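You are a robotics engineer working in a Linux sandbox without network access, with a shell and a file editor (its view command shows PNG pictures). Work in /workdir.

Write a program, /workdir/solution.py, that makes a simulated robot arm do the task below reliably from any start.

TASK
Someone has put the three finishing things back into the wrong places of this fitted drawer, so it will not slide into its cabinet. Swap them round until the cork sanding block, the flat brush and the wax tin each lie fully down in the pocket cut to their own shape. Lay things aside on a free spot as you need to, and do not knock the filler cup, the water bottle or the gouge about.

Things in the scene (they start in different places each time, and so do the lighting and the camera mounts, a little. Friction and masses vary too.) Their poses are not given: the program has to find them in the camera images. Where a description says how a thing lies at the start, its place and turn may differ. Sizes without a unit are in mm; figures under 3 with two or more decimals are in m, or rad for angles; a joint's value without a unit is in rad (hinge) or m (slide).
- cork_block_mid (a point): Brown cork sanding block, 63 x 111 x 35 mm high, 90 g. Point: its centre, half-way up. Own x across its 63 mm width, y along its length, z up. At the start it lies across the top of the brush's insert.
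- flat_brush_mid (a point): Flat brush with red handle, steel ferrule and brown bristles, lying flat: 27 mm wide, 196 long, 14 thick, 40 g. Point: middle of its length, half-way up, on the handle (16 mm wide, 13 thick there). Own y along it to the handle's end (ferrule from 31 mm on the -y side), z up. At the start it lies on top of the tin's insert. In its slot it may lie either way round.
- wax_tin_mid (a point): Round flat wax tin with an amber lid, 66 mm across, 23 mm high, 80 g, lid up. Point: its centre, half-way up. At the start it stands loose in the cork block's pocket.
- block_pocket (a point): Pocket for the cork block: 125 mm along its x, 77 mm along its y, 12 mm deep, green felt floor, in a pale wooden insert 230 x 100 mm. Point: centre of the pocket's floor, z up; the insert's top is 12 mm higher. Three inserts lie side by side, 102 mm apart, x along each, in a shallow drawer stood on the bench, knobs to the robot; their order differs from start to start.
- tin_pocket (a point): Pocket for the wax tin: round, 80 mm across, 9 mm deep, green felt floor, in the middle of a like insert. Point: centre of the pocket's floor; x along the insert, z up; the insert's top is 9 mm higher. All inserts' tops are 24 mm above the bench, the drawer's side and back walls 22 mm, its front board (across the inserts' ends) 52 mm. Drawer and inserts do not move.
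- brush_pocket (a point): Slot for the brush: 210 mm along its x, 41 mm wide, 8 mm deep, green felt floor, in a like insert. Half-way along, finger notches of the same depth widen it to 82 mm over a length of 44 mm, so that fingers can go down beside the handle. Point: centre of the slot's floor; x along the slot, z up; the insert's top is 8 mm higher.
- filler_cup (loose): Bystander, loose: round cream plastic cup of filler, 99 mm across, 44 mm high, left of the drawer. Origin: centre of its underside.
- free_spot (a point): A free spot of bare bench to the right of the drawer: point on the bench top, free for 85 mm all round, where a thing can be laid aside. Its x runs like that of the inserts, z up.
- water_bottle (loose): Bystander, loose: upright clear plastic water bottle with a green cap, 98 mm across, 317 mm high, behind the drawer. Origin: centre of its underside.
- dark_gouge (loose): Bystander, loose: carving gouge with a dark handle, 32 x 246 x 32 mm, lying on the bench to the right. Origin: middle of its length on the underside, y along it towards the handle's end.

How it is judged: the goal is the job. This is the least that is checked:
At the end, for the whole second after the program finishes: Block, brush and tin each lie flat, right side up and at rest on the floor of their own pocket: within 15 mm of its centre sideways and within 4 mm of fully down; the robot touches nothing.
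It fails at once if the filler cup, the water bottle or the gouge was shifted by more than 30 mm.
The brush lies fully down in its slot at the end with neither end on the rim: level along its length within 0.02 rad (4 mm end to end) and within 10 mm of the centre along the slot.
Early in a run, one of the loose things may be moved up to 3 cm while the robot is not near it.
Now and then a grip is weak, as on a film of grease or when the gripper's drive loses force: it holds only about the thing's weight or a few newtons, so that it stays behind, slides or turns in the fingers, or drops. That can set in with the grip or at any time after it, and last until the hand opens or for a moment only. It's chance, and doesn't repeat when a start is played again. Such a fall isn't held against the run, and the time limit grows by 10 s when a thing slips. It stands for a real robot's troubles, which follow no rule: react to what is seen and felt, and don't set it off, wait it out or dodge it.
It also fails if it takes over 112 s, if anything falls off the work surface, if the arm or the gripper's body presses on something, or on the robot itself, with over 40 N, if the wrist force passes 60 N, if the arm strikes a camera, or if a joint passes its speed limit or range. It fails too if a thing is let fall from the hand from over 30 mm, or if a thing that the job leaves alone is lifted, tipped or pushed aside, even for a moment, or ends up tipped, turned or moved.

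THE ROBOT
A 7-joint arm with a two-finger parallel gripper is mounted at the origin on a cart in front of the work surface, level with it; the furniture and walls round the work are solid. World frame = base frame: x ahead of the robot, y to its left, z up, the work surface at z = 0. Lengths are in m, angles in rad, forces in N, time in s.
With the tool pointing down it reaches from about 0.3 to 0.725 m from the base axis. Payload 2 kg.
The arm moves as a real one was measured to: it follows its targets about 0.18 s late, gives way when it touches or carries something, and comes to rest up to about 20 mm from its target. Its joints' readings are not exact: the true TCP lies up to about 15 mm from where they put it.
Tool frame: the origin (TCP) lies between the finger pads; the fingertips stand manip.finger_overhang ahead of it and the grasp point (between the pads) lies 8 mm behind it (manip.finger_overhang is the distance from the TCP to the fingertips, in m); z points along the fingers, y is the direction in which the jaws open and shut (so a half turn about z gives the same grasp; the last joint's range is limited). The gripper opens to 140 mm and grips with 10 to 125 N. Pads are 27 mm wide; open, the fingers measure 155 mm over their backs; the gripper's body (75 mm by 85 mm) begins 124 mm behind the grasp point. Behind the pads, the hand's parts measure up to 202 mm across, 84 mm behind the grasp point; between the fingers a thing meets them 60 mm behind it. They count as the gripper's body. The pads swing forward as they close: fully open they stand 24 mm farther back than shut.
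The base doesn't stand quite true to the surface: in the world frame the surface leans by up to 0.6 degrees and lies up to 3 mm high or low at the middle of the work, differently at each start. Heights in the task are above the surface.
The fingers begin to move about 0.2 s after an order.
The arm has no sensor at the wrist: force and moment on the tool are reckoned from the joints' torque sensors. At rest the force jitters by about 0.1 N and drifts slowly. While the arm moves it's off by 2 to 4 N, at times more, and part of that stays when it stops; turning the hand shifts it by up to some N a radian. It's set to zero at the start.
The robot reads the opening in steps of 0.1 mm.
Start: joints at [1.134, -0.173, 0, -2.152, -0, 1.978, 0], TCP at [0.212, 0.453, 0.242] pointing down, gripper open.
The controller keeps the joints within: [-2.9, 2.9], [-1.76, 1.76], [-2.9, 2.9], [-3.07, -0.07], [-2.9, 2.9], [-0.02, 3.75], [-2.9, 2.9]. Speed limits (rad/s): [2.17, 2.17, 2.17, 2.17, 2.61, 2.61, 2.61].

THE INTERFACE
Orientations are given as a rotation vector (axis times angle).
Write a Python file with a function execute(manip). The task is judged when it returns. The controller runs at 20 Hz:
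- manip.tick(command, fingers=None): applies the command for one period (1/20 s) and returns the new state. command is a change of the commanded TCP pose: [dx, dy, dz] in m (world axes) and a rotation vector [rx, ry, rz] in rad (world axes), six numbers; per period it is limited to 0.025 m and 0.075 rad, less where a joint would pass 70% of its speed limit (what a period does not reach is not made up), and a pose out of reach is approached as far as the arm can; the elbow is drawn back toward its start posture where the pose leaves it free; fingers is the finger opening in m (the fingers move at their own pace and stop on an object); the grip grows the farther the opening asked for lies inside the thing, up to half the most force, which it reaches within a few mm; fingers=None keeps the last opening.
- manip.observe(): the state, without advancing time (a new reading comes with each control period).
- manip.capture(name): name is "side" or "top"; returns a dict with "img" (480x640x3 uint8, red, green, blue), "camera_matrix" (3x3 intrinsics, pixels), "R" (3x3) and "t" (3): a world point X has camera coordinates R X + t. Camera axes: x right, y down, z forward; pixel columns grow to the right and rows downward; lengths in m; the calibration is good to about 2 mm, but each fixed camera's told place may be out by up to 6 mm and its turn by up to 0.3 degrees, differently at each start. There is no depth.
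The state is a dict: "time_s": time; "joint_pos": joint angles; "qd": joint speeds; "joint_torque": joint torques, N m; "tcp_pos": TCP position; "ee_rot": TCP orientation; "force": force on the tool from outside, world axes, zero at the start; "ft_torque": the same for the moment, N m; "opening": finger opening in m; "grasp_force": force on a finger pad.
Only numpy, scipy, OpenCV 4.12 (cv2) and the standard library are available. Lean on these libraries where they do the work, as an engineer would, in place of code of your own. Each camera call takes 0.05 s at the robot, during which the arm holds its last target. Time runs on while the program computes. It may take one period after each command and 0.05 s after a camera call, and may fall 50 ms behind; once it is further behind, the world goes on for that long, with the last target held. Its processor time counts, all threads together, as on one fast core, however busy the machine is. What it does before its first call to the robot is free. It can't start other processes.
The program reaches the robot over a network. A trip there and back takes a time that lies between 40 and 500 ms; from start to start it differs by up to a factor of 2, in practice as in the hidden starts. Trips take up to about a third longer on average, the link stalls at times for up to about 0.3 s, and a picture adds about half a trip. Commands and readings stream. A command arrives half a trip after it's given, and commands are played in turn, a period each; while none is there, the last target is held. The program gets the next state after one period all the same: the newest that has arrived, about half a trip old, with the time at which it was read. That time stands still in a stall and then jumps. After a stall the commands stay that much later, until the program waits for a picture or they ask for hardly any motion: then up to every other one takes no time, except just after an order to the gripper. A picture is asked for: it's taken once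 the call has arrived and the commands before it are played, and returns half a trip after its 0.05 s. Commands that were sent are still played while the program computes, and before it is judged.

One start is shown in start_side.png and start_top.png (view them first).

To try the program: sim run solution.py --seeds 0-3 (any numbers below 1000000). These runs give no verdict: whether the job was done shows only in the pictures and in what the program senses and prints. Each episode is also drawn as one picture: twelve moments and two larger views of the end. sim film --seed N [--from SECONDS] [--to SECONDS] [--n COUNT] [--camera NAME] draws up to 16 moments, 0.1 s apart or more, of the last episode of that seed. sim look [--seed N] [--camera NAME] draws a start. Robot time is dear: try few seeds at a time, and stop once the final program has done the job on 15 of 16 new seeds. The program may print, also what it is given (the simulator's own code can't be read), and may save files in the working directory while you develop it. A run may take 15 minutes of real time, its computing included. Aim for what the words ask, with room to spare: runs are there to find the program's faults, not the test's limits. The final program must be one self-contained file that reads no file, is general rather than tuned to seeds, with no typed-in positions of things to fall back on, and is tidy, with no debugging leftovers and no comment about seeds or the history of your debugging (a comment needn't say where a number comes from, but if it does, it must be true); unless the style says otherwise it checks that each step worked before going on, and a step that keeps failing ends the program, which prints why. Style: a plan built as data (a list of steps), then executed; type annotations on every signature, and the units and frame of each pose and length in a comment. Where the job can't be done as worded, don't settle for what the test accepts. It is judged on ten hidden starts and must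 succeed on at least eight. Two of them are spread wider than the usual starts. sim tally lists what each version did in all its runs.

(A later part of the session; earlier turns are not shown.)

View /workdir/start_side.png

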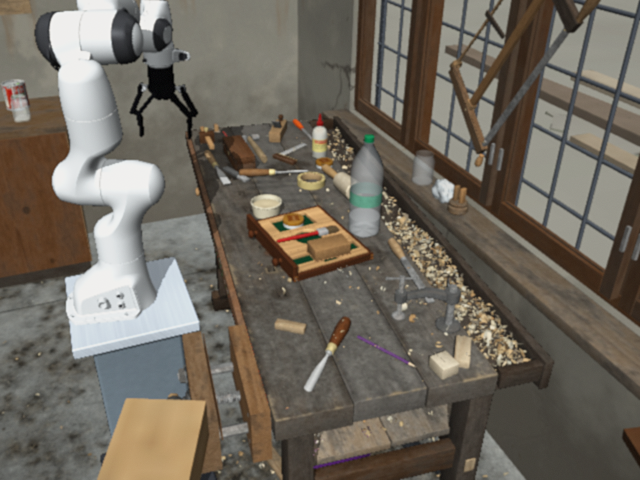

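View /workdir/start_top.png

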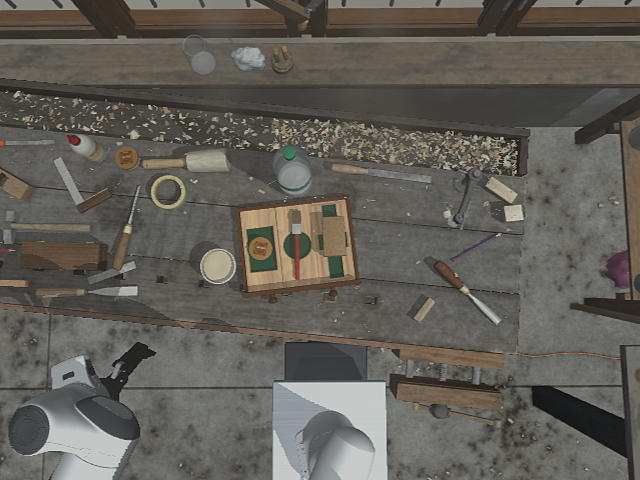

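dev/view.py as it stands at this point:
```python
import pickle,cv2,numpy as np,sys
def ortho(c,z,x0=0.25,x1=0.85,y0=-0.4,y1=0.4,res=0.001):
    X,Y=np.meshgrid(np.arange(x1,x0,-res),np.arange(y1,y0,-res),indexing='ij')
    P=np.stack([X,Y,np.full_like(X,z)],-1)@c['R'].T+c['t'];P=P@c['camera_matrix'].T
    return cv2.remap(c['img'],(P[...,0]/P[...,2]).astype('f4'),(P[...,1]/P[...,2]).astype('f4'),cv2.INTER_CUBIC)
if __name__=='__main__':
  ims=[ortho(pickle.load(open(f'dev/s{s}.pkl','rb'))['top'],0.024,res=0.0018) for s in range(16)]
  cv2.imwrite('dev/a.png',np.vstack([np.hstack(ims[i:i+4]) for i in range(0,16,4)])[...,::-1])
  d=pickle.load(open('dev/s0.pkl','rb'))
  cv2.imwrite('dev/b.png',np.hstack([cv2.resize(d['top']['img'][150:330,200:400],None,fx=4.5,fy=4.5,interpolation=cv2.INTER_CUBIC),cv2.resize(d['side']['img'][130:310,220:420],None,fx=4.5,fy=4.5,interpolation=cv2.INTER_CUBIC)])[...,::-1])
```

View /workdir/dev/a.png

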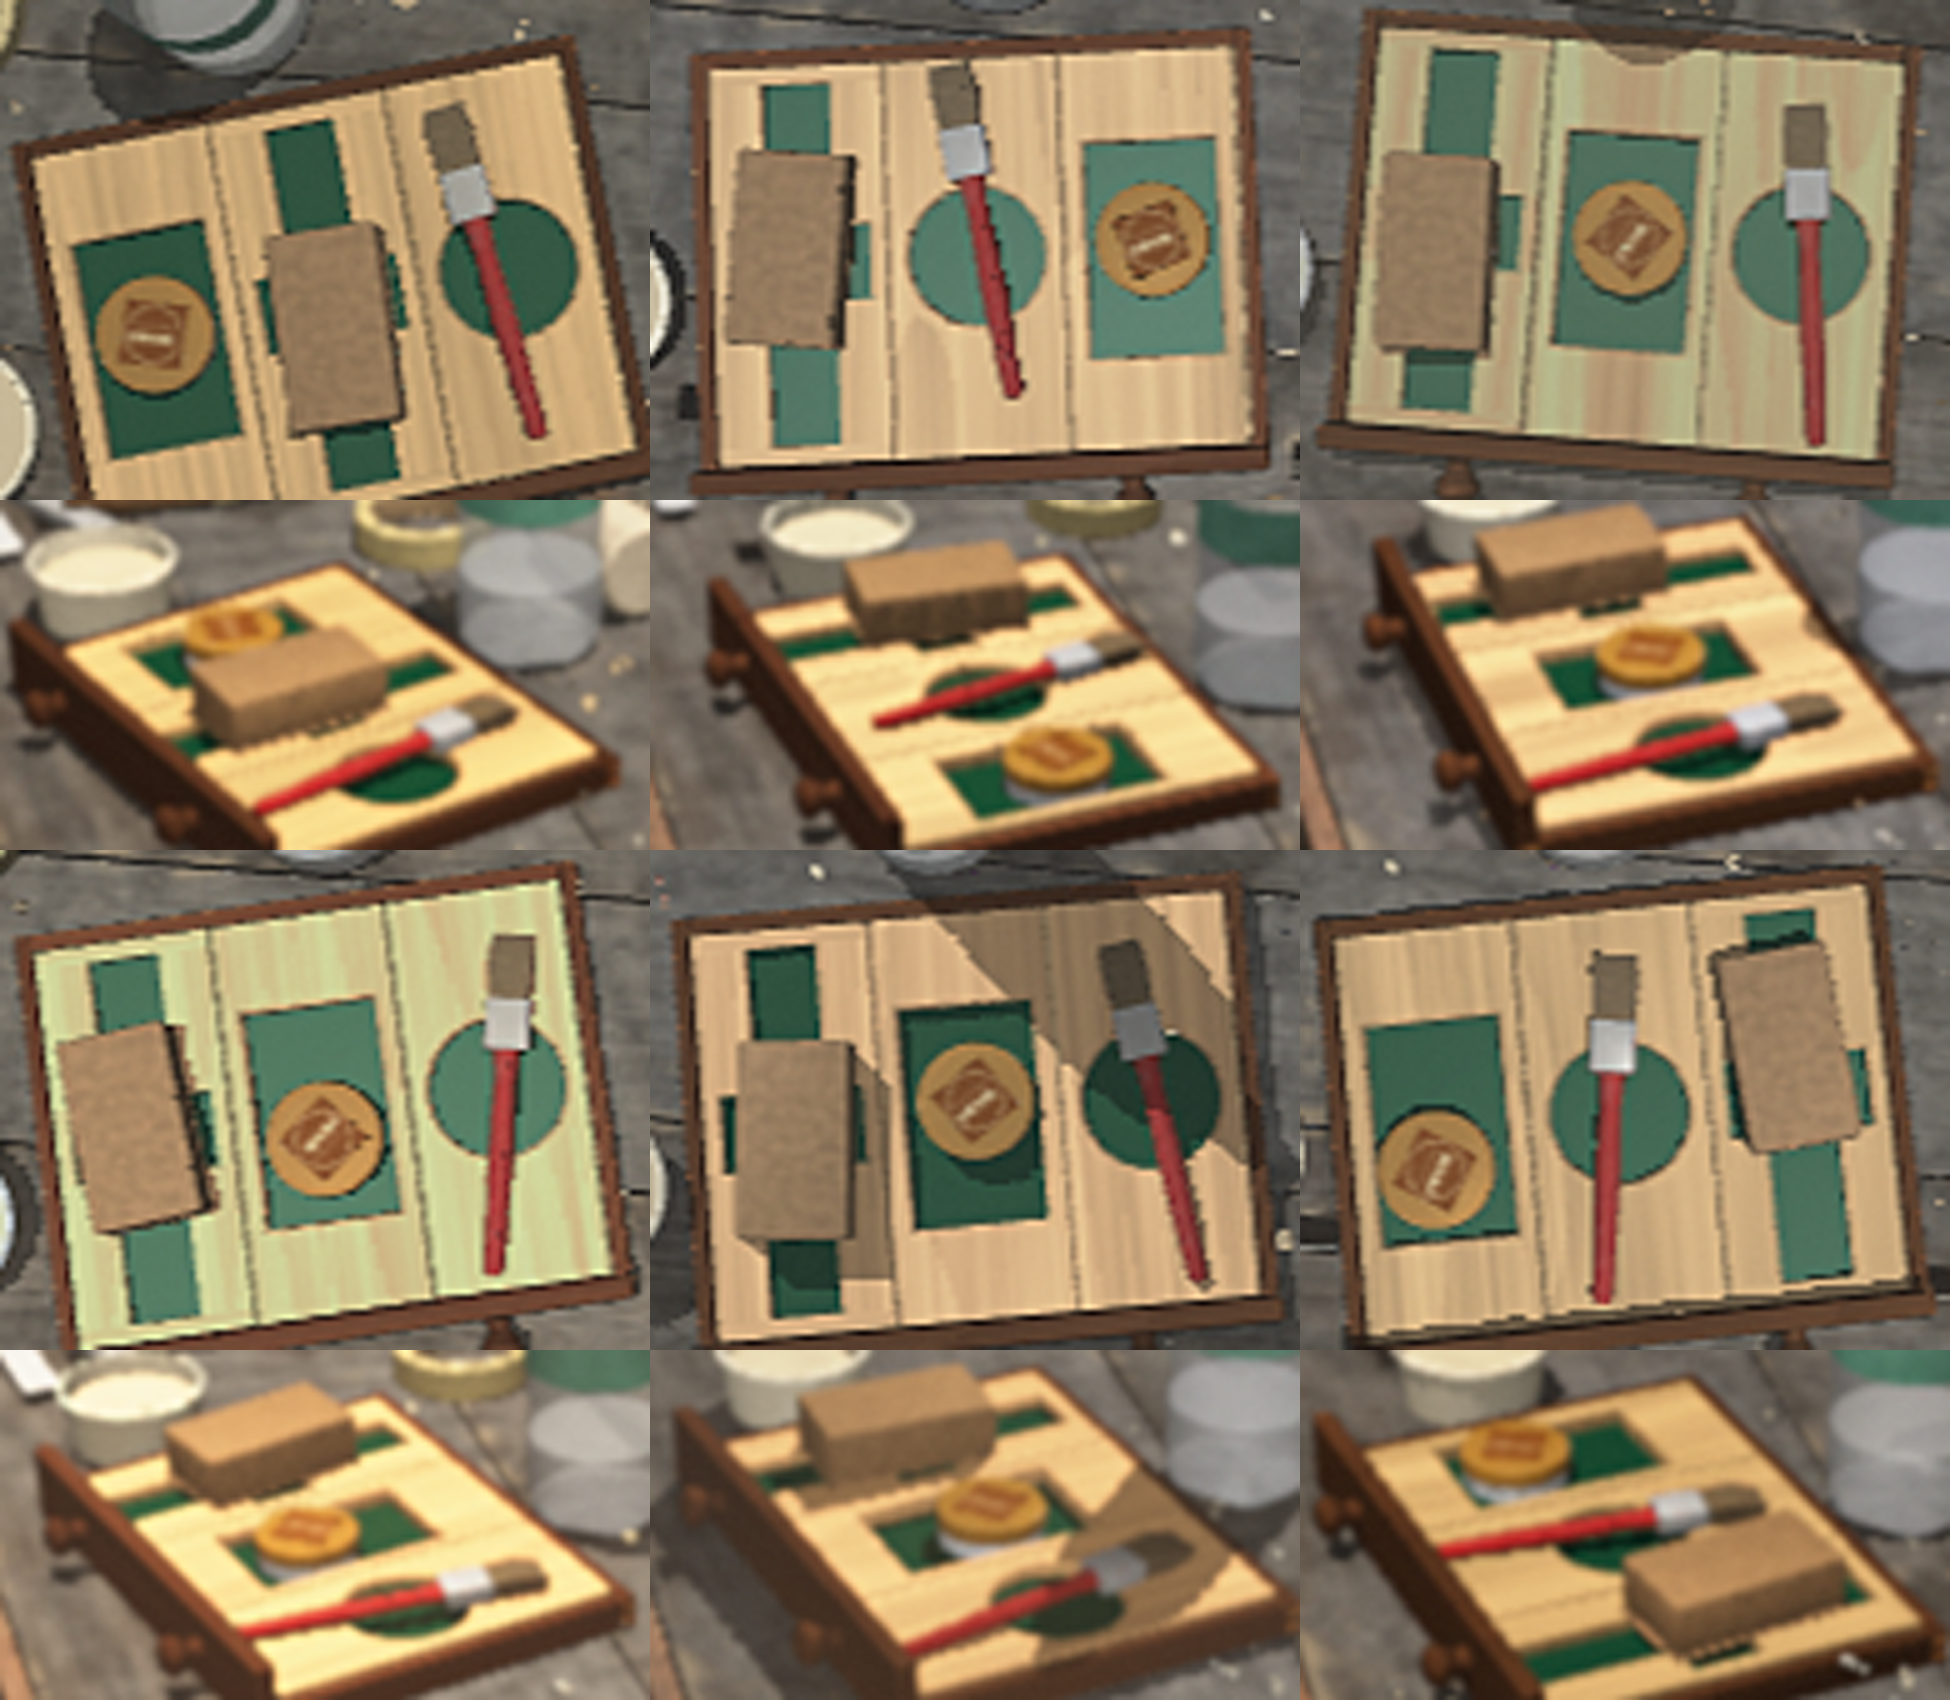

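```bash
cd /workdir; cat > dev/vision.py <<'E'
from __future__ import annotations

import itertools
from dataclasses import dataclass, field
from typing import Any, Callable

import cv2
import numpy as np
from scipy.optimize import least_squares
from scipy.spatial.transform import Rotation

Array = np.ndarray
Colour = Callable[[Array], Array]  # RGB values (..., 3) -> membership 0..1 (...)

# ---------------------------------------------------------------- geometry
# Lengths in m, angles in rad. Frames:
#   base:   the robot's, as its joint readings give it.
#   drawer: origin on the bench under the middle pocket, x along the inserts and away
#           from the knobs, y to the left, z up. All seeing and planning is done in it.
#   own:    a thing's; origin at its centre, x along its length, z up.
# A pose is the array [x, y, z, yaw, pitch, roll].

INSERT_TOP = 0.024  # above the bench
INSERT_PITCH = 0.102  # between neighbouring inserts, drawer y
INSERTS_HALF = np.array([0.115, 0.152])  # half size of the three inserts, drawer x, y
DRAWER_HALF = np.array([0.128, 0.162])  # the same over the drawer's walls
PAD_HALF = np.array([0.0135, 0.0075])  # half width and thickness of a finger pad


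def rectangle(length: float, width: float) -> Array:
    """Corners (m) of a centred rectangle, anticlockwise, length along x."""
    return np.array([[1, 1], [-1, 1], [-1, -1], [1, -1]]) * [length / 2, width / 2]


def circle(diameter: float) -> Array:
    """Points (m) round a centred circle, anticlockwise."""
    angle = np.linspace(0, 2 * np.pi, 32, endpoint=False)
    return np.c_[np.cos(angle), np.sin(angle)] * diameter / 2


def prism(outline: Array, *heights: float) -> Array:
    """3-D corners (m) of an outline repeated at the given heights."""
    return np.vstack([np.c_[outline, np.full(len(outline), z)] for z in heights])


def rotation(pose: Array) -> Rotation:
    return Rotation.from_euler("ZYX", pose[3:])


def transform(pose: Array, points: Array) -> Array:
    """Points (m) of a body's own frame in the frame its pose is given in."""
    return rotation(pose).apply(points) + pose[:3]


def wrap(angle: float, period: float) -> float:
    return (angle + period / 2) % period - period / 2


@dataclass(frozen=True, eq=False)
class Thing:
    """A thing and its pocket. Lengths in m, outlines in the own frame."""

    name: str
    outline: Array
    height: float
    pocket: Array
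    depth: float  # of the pocket
    width: float  # between the jaws
    tip_height: float  # fingertips above the thing's underside in the grip


BLOCK = Thing("block", rectangle(0.111, 0.063), 0.035, rectangle(0.125, 0.077), 0.012, 0.063, 0.017)
BRUSH = Thing("brush", rectangle(0.196, 0.027), 0.014, rectangle(0.210, 0.041), 0.008, 0.016, 0.003)
TIN = Thing("tin", circle(0.066), 0.023, circle(0.080), 0.009, 0.066, 0.013)
THINGS = (BLOCK, BRUSH, TIN)

# The parts that are looked for: corners (m) of convex bodies in the own frame.
BLOCK_TOP = prism(BLOCK.outline, BLOCK.height / 2)
TIN_LID = prism(TIN.outline, TIN.height / 2, TIN.height / 2 - 0.008)
FERRULE_START = 0.031
BRUSH_HANDLE = np.array(
    [[x, half * np.cos(a), 0.8 * half * np.sin(a)]
     for x, half in ((FERRULE_START, 0.008), (0.0, 0.008), (-0.098, 0.006))
     for a in np.arange(8) * np.pi / 4]
)
# The ends of the shut fingers; origin at the fingertips, z towards the wrist.
FINGER_ENDS = prism(rectangle(2 * PAD_HALF[0], 4 * PAD_HALF[1] / 2), 0.0, 0.045)


class StepFailed(Exception):
    """A step did not do what it should; the message says why."""


# ---------------------------------------------------------------- colours


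def ramp(value: Array, low: float, high: float) -> Array:
    """0 at `low`, 1 at `high`, clipped."""
    return np.clip((value - low) / (high - low), 0, 1)


def ratios(rgb: Array) -> tuple[Array, Array]:
    """Green / red and blue / green, which shade leaves much as they are."""
    return (rgb[..., 1] + 2) / (rgb[..., 0] + 2), (rgb[..., 2] + 2) / (rgb[..., 1] + 2)


def felt(rgb: Array) -> Array:
    gr, bg = ratios(rgb)
    return ramp(gr, 1.12, 1.35) * ramp(bg, 1.05, 0.92)


def red(rgb: Array) -> Array:
    gr, bg = ratios(rgb)
    return ramp(gr, 0.58, 0.44) * ramp(bg, 0.68, 0.85)


def amber(rgb: Array) -> Array:
    gr, bg = ratios(rgb)
    return ramp(bg, 0.68, 0.58) * ramp(gr, 0.58, 0.66) * ramp(gr, 0.92, 0.85)


def tan(rgb: Array) -> Array:
    """Cork and pale wood, which differ only in brightness."""
    gr, bg = ratios(rgb)
    return ramp(gr, 0.66, 0.73) * ramp(gr, 1.2, 1.1) * ramp(bg, 0.92, 0.86) * ramp(bg, 0.52, 0.6)


def grey(rgb: Array) -> Array:
    return ramp(np.ptp(rgb, axis=-1) / (rgb.max(axis=-1) + 10), 0.24, 0.14)


def black(rgb: Array) -> Array:
    return ramp(rgb.max(axis=-1), 48, 28)


def bright(rgb: Array) -> Array:
    return ramp(rgb[..., 1], 70, 150)


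def alike(reference: Array) -> Colour:
    return lambda rgb: ramp(np.linalg.norm(rgb - reference, axis=-1) / np.linalg.norm(reference), 0.25, 0.1)


# ---------------------------------------------------------------- pictures and outline fitting


@dataclass
class View:
    """A picture and the 3x4 matrix that projects points (m) of some frame into it."""

    image: Array
    projection: Array
    oblique: bool  # the side camera

    def project(self, points: Array) -> Array:
        uvw = points @ self.projection[:, :3].T + self.projection[:, 3]
        return uvw[..., :2] / uvw[..., 2:]

    def sample(self, pixels: Array) -> Array:
        """Colours at a 2-D array of pixel positions."""
        return cv2.remap(self.image, pixels.astype(np.float32), None, cv2.INTER_LINEAR,
                         borderMode=cv2.BORDER_REPLICATE)

    def position(self) -> Array:
        return -np.linalg.solve(self.projection[:, :3], self.projection[:, 3])


@dataclass
class Grid:
    """Square cells on a level plane: rows run along x, columns along y (m)."""

    low: tuple[float, float]
    high: tuple[float, float]
    cell: float

    def points(self) -> Array:
        axes = [np.arange(a, b, self.cell) for a, b in zip(self.low, self.high)]
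        return np.stack(np.meshgrid(*axes, indexing="ij"), axis=-1)

    def picture(self, view: View, z: float) -> Array:
        xy = self.points()
        return view.sample(view.project(np.dstack([xy, np.full(xy.shape[:2], z)])))

    def stencil(self, outlines: list[Array], yaw: float, radius: float) -> Array:
        """Filled outlines, turned by yaw, in the middle of a square of this grid's cells."""
        half = int(radius / self.cell)
        mask = np.zeros((2 * half + 1, 2 * half + 1), np.uint8)
        for outline in outlines:
            cells = transform(np.array([0, 0, 0, yaw, 0, 0]), prism(outline, 0))[:, 1::-1] / self.cell
            cv2.fillConvexPoly(mask, np.round((cells + half) * 16).astype(np.int32), 255, cv2.LINE_AA, 4)
        return mask.astype(np.float32) / 255

    def peak(self, score: Array) -> tuple[float, Array]:
        """The highest score and where (m) it is."""
        cell = np.unravel_index(np.argmax(score), score.shape)
        return float(score[cell]), np.array(self.low) + np.array(cell) * self.cell


def correlate(image: Array, kernel: Array) -> Array:
    return cv2.filter2D(image.astype(np.float32), -1, kernel, borderType=cv2.BORDER_CONSTANT)


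@dataclass
class Outline:
    """Points (m, own frame) on the edge of a coloured part as one view shows it."""

    view: View
    colour: Colour
    points: Array
    normals: Array  # outward, in the picture
    shift: Array = field(default_factory=lambda: np.zeros(2))  # pixels; where to start looking

    def keep(self, chosen: Array) -> Outline:
        return Outline(self.view, self.colour, self.points[chosen], self.normals[chosen], self.shift)

    def snap(self, pose: Array, reach_u: int, reach_v: int) -> Outline:
        """Start from the shift in the picture at which the colour best fills the outline."""
        shifts = np.mgrid[-reach_u:reach_u + 1, -reach_v:reach_v + 1].reshape(2, -1).T
        pixels = self.view.project(transform(pose, self.points)) + shifts[:, None]
        inside, outside = (self.colour(self.view.sample(pixels + d * self.normals)) for d in (-1.5, 1.5))
        self.shift = shifts[np.argmax((inside - outside).mean(axis=1) - 0.002 * np.hypot(*shifts.T))]
        return self

    def edges(self, pose: Array, reach: float) -> tuple[Array, Array]:
        """Pixel of the part's edge near each point, and whether one was found."""
        step, flank = 0.25, 6  # pixels; steps from an edge to its clean colours
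        along = np.arange(-reach - flank * step, reach + flank * step + step / 2, step)
        start = self.view.project(transform(pose, self.points)) + self.shift
        rgb = self.view.sample(start[:, None] + along[:, None] * self.normals[:, None])
        member = self.colour(rgb)
        leaves = np.clip(member[:, :-2 * flank] - member[:, 2 * flank:], 0, 0.5) * 2
        slope = np.linalg.norm(rgb[:, flank + 3:3 - flank] - rgb[:, flank - 3:-3 - flank], axis=-1)
        strength = slope * leaves
        best = strength.max(axis=1)
        near = np.abs(np.arange(strength.shape[1]) - strength.argmax(axis=1)[:, None]) <= 4
        weight = np.clip(strength - 0.7 * best[:, None], 0, None) * near + 1e-9
        offset = weight @ along[flank:-flank] / weight.sum(axis=1)
        return start + offset[:, None] * self.normals, (best > 12) & (np.abs(offset) < reach - step)


def silhouette(view: View, colour: Colour, corners: Array, pose: Array) -> Outline:
    """The outline of a convex part, with a point about every 1.5 pixels."""
    pixels = view.project(transform(pose, corners))
    hull = cv2.convexHull(pixels.astype(np.float32), returnPoints=False).ravel()
    points, normals = [], []
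    for a, b in zip(hull, np.roll(hull, -1)):
        du, dv = pixels[b] - pixels[a]
        length = np.hypot(du, dv)
        count = round(length / 1.5)
        for share in (np.arange(count) + 0.5) / max(count, 1):
            points.append(corners[a] + share * (corners[b] - corners[a]))
            normals.append([dv / length, -du / length])
    return Outline(view, colour, np.array(points), np.array(normals))


def fit(outlines: list[Outline], guess: Array, spread: list[float], reach: float = 2.5) -> tuple[Array, list[float]]:
    """The pose that lays the outlines on the pictures' edges, and each one's share of hits.

    `spread` is how far (m, rad) each number of the pose may plausibly be from the guess.
    """
    scale = np.array(spread)

    def misses(change: Array, found: list[tuple[Array, Array]]) -> list[Array]:
        pose = guess + change * scale
        turn = rotation(pose).as_matrix()
        return [np.sum((o.view.project(o.points[ok] @ turn.T + pose[:3]) - pixels[ok]) * o.normals[ok], axis=1)
                for o, (pixels, ok) in zip(outlines, found)]

    change = np.zeros(6)
    for within in (reach, 2.0, 1.5):
        found = [o.edges(guess + change * scale, within) for o in outlines]
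        change = least_squares(lambda c: np.concatenate([*misses(c, found), 0.5 * c]), change,
                               loss="soft_l1", f_scale=0.3, max_nfev=8, ftol=1e-3).x
        outlines = [Outline(o.view, o.colour, o.points, o.normals) for o in outlines]
    hits = [np.sum(np.abs(m) < 0.8) / len(o.points) for o, m in zip(outlines, misses(change, found))]
    return guess + change * scale, hits


# ---------------------------------------------------------------- the drawer


def pocket_outlines(lanes: dict[Thing, float]) -> dict[Thing, Array]:
    """Each pocket's outline (m, drawer frame), given its insert's drawer y."""
    return {thing: thing.pocket + [0, y] for thing, y in lanes.items()}


def search_drawer(top: View) -> tuple[Array, dict[Thing, float]]:
    """Rough pose of the drawer (top view's frame) and each insert's drawer y, from the felt."""
    grid = Grid((0.2, -0.5), (0.9, 0.6), 0.005)
    green = felt(grid.picture(top, INSERT_TOP))

    def match(order: tuple[Thing, ...], yaw: float) -> tuple[float, Array, dict[Thing, float]]:
        lanes = dict(zip(order, (INSERT_PITCH, 0.0, -INSERT_PITCH)))
        pockets = grid.stencil(list(pocket_outlines(lanes).values()), yaw, 0.2)
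        score, xy = grid.peak(correlate(green, 3 * pockets - 2 * grid.stencil([rectangle(*2 * INSERTS_HALF)], yaw, 0.2)))
        return score, np.r_[xy, 0, yaw, 0, 0], lanes

    tries = itertools.product(itertools.permutations(THINGS), np.arange(-0.6, 0.61, 0.05))
    return max(itertools.starmap(match, tries), key=lambda found: found[0])[1:]


def fit_drawer(view: View, guess: Array, lanes: dict[Thing, float]) -> Array:
    """The drawer's pose (view's frame), from the inserts' outer edge and the felt."""
    eye = rotation(guess).inv().apply(view.position() - guess[:3])
    rim = silhouette(view, bright, prism(rectangle(*2 * INSERTS_HALF), INSERT_TOP), guess)
    outlines = [rim.keep(rim.points[:, 0] > 0.03 - INSERTS_HALF[0])]  # the front board may hide the rest
    for thing, pocket in pocket_outlines(lanes).items():
        # Felt ends at the rim where the pocket's wall faces away, else at the foot of the wall.
        for z, sign in ((INSERT_TOP, 1), (INSERT_TOP - thing.depth, -1)):
            edge = silhouette(view, felt, prism(pocket, z), guess)
            world = transform(guess, edge.points)
            to_eye = view.project(transform(guess, edge.points + 0.01 * (eye - edge.points) * [1, 1, 0])) - view.project(world)
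            outlines.append(edge.keep(sign * np.sum(to_eye * edge.normals, axis=1) > 0))
    outlines = [o for o in outlines if len(o.points)]
    pose, _ = fit(outlines, guess, [0.01, 0.01, 0.005, 0.03, 0.005, 0.005], reach=6.0)
    pose, hits = fit(outlines, pose, [0.003, 0.003, 0.002, 0.01, 0.002, 0.002])
    if hits[0] < 0.4:
        raise StepFailed("the drawer's outline does not fit the picture")
    return pose


def support_height(thing: Thing, pose: Array, lanes: dict[Thing, float], slack: float = 0.002) -> float:
    """Height (m) of what a level thing would lie on at this pose (drawer frame)."""
    corners = transform(np.r_[pose[:4], 0, 0], prism(thing.outline, 0))[:, :2]
    if np.any(np.abs(pose[:2]) > DRAWER_HALF):
        return 0.0
    for owner, pocket in pocket_outlines(lanes).items():
        if clearance(corners, pocket) > -slack:
            return INSERT_TOP - owner.depth
    return INSERT_TOP


def clearance(points: Array, outline: Array) -> float:
    """How far (m) the outermost of some points lies inside an outline."""
    contour = (outline * 1000).astype(np.float32)
    return min(cv2.pointPolygonTest(contour, (float(x), float(y)), True) for x, y in points * 1000) / 1000


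# ---------------------------------------------------------------- the things

SEARCH = Grid((-0.21, -0.42), (0.21, 0.24), 0.003)  # drawer frame: the drawer and the bench round it


def search_tin(top: View) -> Array:
    colour = amber(SEARCH.picture(top, INSERT_TOP + 0.012))
    lid, label, margin = (SEARCH.stencil([circle(d)], 0, 0.045) for d in (0.066, 0.04, 0.08))
    return np.r_[SEARCH.peak(correlate(colour, 2 * lid - 0.7 * label - margin))[1], 0, 0, 0, 0]


def search_brush(top: View) -> Array:
    picture = SEARCH.picture(top, INSERT_TOP + 0.008)
    handle_length = BRUSH.outline[0, 0] + FERRULE_START
    handle = rectangle(handle_length, BRUSH.width) + [FERRULE_START - handle_length / 2, 0]
    ferrule = rectangle(0.03, 0.027) + [FERRULE_START + 0.015, 0]
    redness, steel = red(picture), grey(picture) * ramp(picture[..., 1], 50, 130)
    count, labels, stats, _ = cv2.connectedComponentsWithStats((redness > 0.5).astype(np.uint8))
    if count < 2:
        raise StepFailed("the brush is not to be seen")
    cells = np.argwhere(labels == 1 + np.argmax(stats[1:, cv2.CC_STAT_AREA])).astype(np.float32)
    dx, dy = cv2.fitLine(cells, cv2.DIST_L2, 0, 0.01, 0.01)[:2, 0]

    def match(yaw: float) -> tuple[float, Array]:
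        score, xy = SEARCH.peak(correlate(redness, SEARCH.stencil([handle], yaw, 0.105))
                                + correlate(steel, SEARCH.stencil([ferrule], yaw, 0.105)))
        return score, np.r_[xy, 0, yaw, 0, 0]

    return max((match(np.arctan2(s * dy, s * dx)) for s in (1, -1)), key=lambda found: found[0])[1]


def search_block(top: View) -> Array:
    picture = SEARCH.picture(top, 0.047)
    woody = tan(picture)
    wood = np.percentile(picture[..., 1][woody > 0.5], 70)
    cork = woody * ramp(picture[..., 1] / wood, 0.92, 0.82)
    gx, gy = (cv2.Sobel(np.log(picture + 20), -1, *order) for order in ((0, 1), (1, 0)))

    def match(yaw: float) -> tuple[float, Array]:
        face = SEARCH.stencil([BLOCK.outline], yaw, 0.075)
        score = correlate(cork - 1.5 * ramp(np.hypot(gx, gy).max(axis=-1), 0.3, 0.9),
                          SEARCH.stencil([BLOCK.outline * [0.88, 0.8]], yaw, 0.075)) / face.sum()
        for turn, size in ((0.0, [1, 0.85]), (np.pi / 2, [0.9, 1])):
            across = np.abs(gx * np.cos(yaw + turn) + gy * np.sin(yaw + turn)).max(axis=-1)
            band = np.abs(size) == 1
            sides = (SEARCH.stencil([BLOCK.outline * size + np.sign(BLOCK.outline) * band * 0.002], yaw, 0.075)
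                     - SEARCH.stencil([BLOCK.outline * size - np.sign(BLOCK.outline) * band * 0.002], yaw, 0.075))
            score += 0.5 * correlate(ramp(across, 0.2, 0.8), sides) / sides.sum()
        best, xy = SEARCH.peak(score)
        return best, np.r_[xy, 0, yaw, 0, 0]

    return max(map(match, np.arange(-np.pi / 2, np.pi / 2, np.pi / 30)), key=lambda found: found[0])[1]


def locate(thing: Thing, top: View, side: View, lanes: dict[Thing, float]) -> Array:
    """A thing's pose in the drawer frame: its place from above, its height from the side."""
    search, corners, colour, spread = {
        BLOCK: (search_block, BLOCK_TOP, None, [0.01, 0.01, 0.01, 0.1, 0.05, 0.03]),
        BRUSH: (search_brush, BRUSH_HANDLE, red, [0.01, 0.01, 0.01, 0.1, 0.05, 1e-6]),
        TIN: (search_tin, TIN_LID, amber, [0.01, 0.01, 0.01, 1e-6, 0.03, 0.03]),
    }[thing]

    def outline(view: View, pose: Array) -> Outline:
        middle = view.sample(view.project(transform(pose, corners * [0.5, 0.4, 1]))[None])[0]
        return silhouette(view, colour or alike(np.median(middle, axis=0)), corners, pose)

    pose = search(top)
    pose[2] = support_height(thing, pose, lanes, slack=0.004) + thing.height / 2
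    level = np.array(spread) * [1, 1, 1e-4, 1, 1e-4, 1e-4]
    pose, _ = fit([outline(top, pose).snap(pose, 2, 2)], pose, level)
    pose[2] = support_height(thing, pose, lanes) + thing.height / 2
    profile = outline(side, pose)
    profile = profile.keep(np.abs(profile.normals[:, 1]) > 0.6).snap(pose, 0, 4)
    pose, hits = fit([outline(top, pose), profile], pose, spread)
    DBG.append((thing.name, hits))
    if hits[0] < 0.45:
        raise StepFailed(f"the {thing.name} is not to be seen lying right side up")
    return pose


def locate_fingertips(views: list[View], guess: Array, spread: list[float]) -> Array:
    """Pose (drawer frame) of the shut fingers' tips, found within about 30 mm of the guess."""
    outlines = [silhouette(view, black, FINGER_ENDS, guess) for view in views]
    outlines = [o.keep(o.points[:, 2] < FINGER_ENDS[:, 2].max() - 1e-4).snap(guess, 11, 11) for o in outlines]
    pose, hits = fit(outlines, guess, spread)
    DBG.append(('tips', hits))
    if min(hits) < 0.35:
        raise StepFailed("the fingertips are not to be seen")
    return pose
DBG=[]
E
cat > dev/t1.py <<'E'
import sys,pickle,time;sys.path.insert(0,'dev')
from vision import *
np.set_printoptions(suppress=True,linewidth=200,precision=1)
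cv2.setNumThreads(1)
def mk(d): return [View(d[n]['img'].astype('f4'),d[n]['camera_matrix']@np.c_[d[n]['R'],d[n]['t']],n=='side') for n in('top','side')]
def reg(d):
    top,side=mk(d);g,lanes=search_drawer(top);a=fit_drawer(top,g,lanes);b=fit_drawer(side,a,lanes)
    P=[]
    for v,p in((top,a),(side,b)):
        T=np.eye(4);T[:3,:3]=rotation(p).as_matrix();T[:3,3]=p[:3];P.append(v.projection@T)
    return a,b,lanes,P
def views(d,P): return [View(d[n]['img'].astype('f4'),p,n=='side') for n,p in zip(('top','side'),P)]
def draw(vs,parts,c=(0,0,0.02),W=130,k=4):
    r=[]
    for v,h in zip(vs,(96,76)):
        u,w=v.project(np.array(c)).astype(int);o=np.array([u-W//2,w-h//2])
        im=cv2.resize(v.image[o[1]:o[1]+h,o[0]:o[0]+W].astype('u1'),None,fx=k,fy=k,interpolation=cv2.INTER_CUBIC)
        for pts in parts:
            px=((v.project(pts)-o+.5)*k-.5)*16
            cv2.polylines(im,[cv2.convexHull(px.astype('i4'))],True,(0,255,255),1,cv2.LINE_AA,4)
        r.append(im)
    return np.vstack(r)
CORN={BLOCK:BLOCK_TOP,BRUSH:BRUSH_HANDLE,TIN:TIN_LID}
if __name__=='__main__':
  ims=[]
  for s in range(16):
    d=pickle.load(open(f'dev/s{s}.pkl','rb'));t=time.time()
    a,b,lanes,P=reg(d);t1=time.time();vs=views(d,P);DBG.clear()
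    ps={th:locate(th,*vs,lanes) for th in THINGS}
    print(s,a*1e3,(b-a)*1e3,round(t1-t,2),round(time.time()-t1,2))
    for (th,p),h in zip(ps.items(),DBG): print('    ',th.name,(p-[0,0,th.height/2,0,0,0])*1e3,np.array(h[1])*100)
    ims.append(draw(vs,[transform(ps[th],CORN[th]) for th in THINGS]+[prism(o,INSERT_TOP) for o in pocket_outlines(lanes).values()]+[prism(rectangle(*2*INSERTS_HALF),INSERT_TOP)]))
  cv2.imwrite('dev/a.png',np.vstack([np.hstack([ims[i] for i in r]) for r in((1,3,6,8),(11,14,2,0))])[...,::-1])
E
python3 dev/t1.py
```

View /workdir/dev/a.png

```text
0 [ 485.8   18.3    6.5 -197.    -0.8    2.3] [-6.3  1.7 -5.7  4.5  9.4  8.6] 0.4 0.42
     block [   2.1 -104.1   23.4  -96.3   -1.3  -21.8] [ 88.1 100. ]
     brush [-10.5 104.5  25.1  45.7 -66.6  -0. ] [89.2 94.8]
     tin [-5.5  4.4 13.5 -0.  -0.7  7.8] [95.3 65.4]
1 [511.6 237.8   1.  179.    1.3  17.7] [  6.9 -18.   -1.3   4.3   9.4 -10.5] 0.41 0.39
     block [-15.7  -2.1  23.4 -23.6  23.5 -17.1] [95.2 88.5]
     brush [  0.  -91.6  25.4  90.9 -21.5  -0. ] [92.4 88.9]
     tin [  2.1  98.9  17.   -0.  -18.  -74.5] [95.3 72. ]
2 [ 536.4  109.4    6.2 -165.9   -2.5    0.3] [-2.9  2.1  2.   5.9  3.7 19. ] 0.37 0.33
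     block [  8.9 100.8  22.8 -41.2  -0.5 -12. ] [84.1 93.6]
     brush [  1.4 -93.8  24.6 -47.7 -41.5  -0. ] [80.3 91.5]
     tin [ 21.6   0.3  11.8   0.  -11.5 109.1] [96.9 62.5]
3 [509.4 190.4   4.3  33.6  -1.4  -0.1] [ -0.6 -13.2  -2.9   1.8  -2.1   2.1] 0.36 0.35
     block [   6.6  104.7   21.3 -113.6   22.9    7.4] [89.  91.1]
     brush [ 14.5  -4.6  23.  151.  -38.8  -0. ] [93.9 67.3]
     tin [   5.  -101.3    8.2    0.   -11.1   26.4] [100.  75.]
4 [ 452.6   82.6    3.  -173.4    0.5   -0.5] [ 0.6 -5.5  2.4  7.2 12.9  5.8] 0.37 0.37
     block [ 22.1  -3.6  23.1  49.4   1.  -16.8] [82.1 95.9]
     brush [ 14.7 -97.9  26.5   5.7 -72.3  -0. ] [89.4 75. ]
     tin [  0.2 101.2  14.7  -0.  -12.5 -46.6] [100.   70.8]
5 [465.9  87.4  -0.4 -88.5  -0.8  11.3] [-4.6 -7.5 10.7  8.5 12.9  1.9] 0.39 0.41
     block [  0.1 -99.9  23.6  25.5   2.4   2.3] [75.6 84.3]
     brush [ -5.3 109.6  23.1  70.9 -47.5  -0. ] [86.4 92.6]
     tin [  19.4   -4.1   14.9    0.   -43.1 -181.3] [97.7 88.5]
6 [497.1 122.7  10.  -48.8  -0.6   1.4] [ 4.9 -1.2  0.7 -0.7  8.   9.7] 0.42 0.38
     block [-14.8 106.5  21.9  32.4  37.2   7.4] [85.4 78.8]
     brush [ -10.6 -108.    24.9  102.2  -42.3    0. ] [90.9 89.8]
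     tin [ 2.6 -2.6  7.7  0.   4.6  3.7] [100.  80.]
7 [ 521.8  220.     9.3 -107.3   -0.5    4. ] [-7.8 -1.8 -1.9  7.9  2.2 16.1] 0.41 0.4
     block [  5.8 107.9  20.5 -83.5   8.3   0.6] [85.7 93.3]
     brush [  4.2  -9.2  23.8   8.1 -47.   -0. ] [95.5 86.5]
     tin [ -1.1 -97.2  10.4  -0.    3.8 105.4] [89.1 48. ]
8 [505.2 235.5   5.5 112.3  -0.7   1.4] [ -1.5 -21.7  -0.5  11.2  13.5   1.9] 0.4 0.38
     block [  4.9 103.5  21.5  88.7   1.2 -11. ] [97.6 91.2]
     brush [  -9.2 -105.6   26.3 -202.1  -58.7   -0. ] [92.3 84.5]
     tin [-14.8  -0.4   7.5   0.    5.3   3.2] [96.7 73.1]
9 [ 498.4  129.7    4.3 -127.3    0.5    0.9] [-14.7   4.4  -3.7  12.1  12.6  10.3] 0.4 0.38
     block [  2.3 104.3  21.5  23.7  12.5   1.4] [92.7 80.4]
     brush [ -4.5 -97.2  26.2 -51.  -67.8   0. ] [93.9 91.4]
     tin [-21.7  -2.7   7.5   0.   -9.4   4.9] [91.8 79.2]
10 [ 482.7  178.9    8.2 -142.7   -0.3    2.3] [-2.5  4.7 -1.5  7.6 13.9 10.3] 0.38 0.35
     block [-17.4 106.8  23.9 105.9  50.8  13.5] [80.5 91.1]
     brush [ -4.4 -91.9  24.6 -71.8 -31.2  -0. ] [92.3 91.4]
     tin [-10.1   1.5   8.9   0.   -8.9   1. ] [96.6 70.8]
11 [475.8  95.1  -2.2  96.9  -0.3  -2.7] [ 5.1 -1.8  7.1  9.8  0.9  8.3] 0.35 0.35
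     block [ -7.5  98.9  23.6 -80.6  20.  -11.7] [91.7 79.6]
     brush [  -7.3 -104.7   25.5  160.3  -23.7   -0. ] [93.9 89.3]
     tin [ 7.1 -2.5 10.1 -0.  -0.7 16.8] [90.6 72. ]
12 [520.3 140.9   3.3 174.2  -1.7  10.1] [-11.4  -8.4   0.8   9.5   0.7 -15.9] 0.39 0.38
     block [ -15.9 -106.2   22.8   50.6    6.4  -13.9] [73.2 92.2]
     brush [ 13.   93.3  23.6 113.4 -29.9   0. ] [95.5 90.4]
     tin [ 10.1   0.2   9.3  -0.    2.4 -49.8] [100.   62.5]
13 [506.2 158.6   6.3 -97.7   0.1   6.1] [-6.4 -2.4 -3.8  5.2 19.   3.3] 0.42 0.4
     block [  15.4 -101.9   24.1   65.4   -6.3   -2.9] [83.3 70.2]
     brush [ 15.1   0.9  23.1 194.6 -33.6   0. ] [92.3 64.2]
     tin [-23.1 105.    8.1  -0.   -7.4  89. ] [98.4 61.5]
14 [475.7  66.1   2.4  80.   -3.2  13.1] [ -0.7  -7.   -5.6   4.   10.  -14.5] 0.41 0.41
     block [ 24.2 -97.2  23.5  83.6  -9.9 -10.4] [97.6 82.9]
     brush [  -7.7    6.5   24.2 -140.4  -53.    -0. ] [88.2 93.1]
     tin [-21.8 106.8  10.1   0.  -32.9  79.6] [96.9 70.8]
15 [ 517.   247.     2.  -180.9   -0.6   13. ] [ 1.2 -1.4 -6.5  0.6  5.7 -1.2] 0.43 0.41
     block [  2.5 -96.2  23.4  57.3 -11.5  10.3] [79.8 85.4]
     brush [ -0.2 112.1  21.1 119.   -8.8  -0. ] [81.8 70. ]
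     tin [  -4.8   -0.8   14.9    0.   -20.  -217. ] [95.3 87.5]
```

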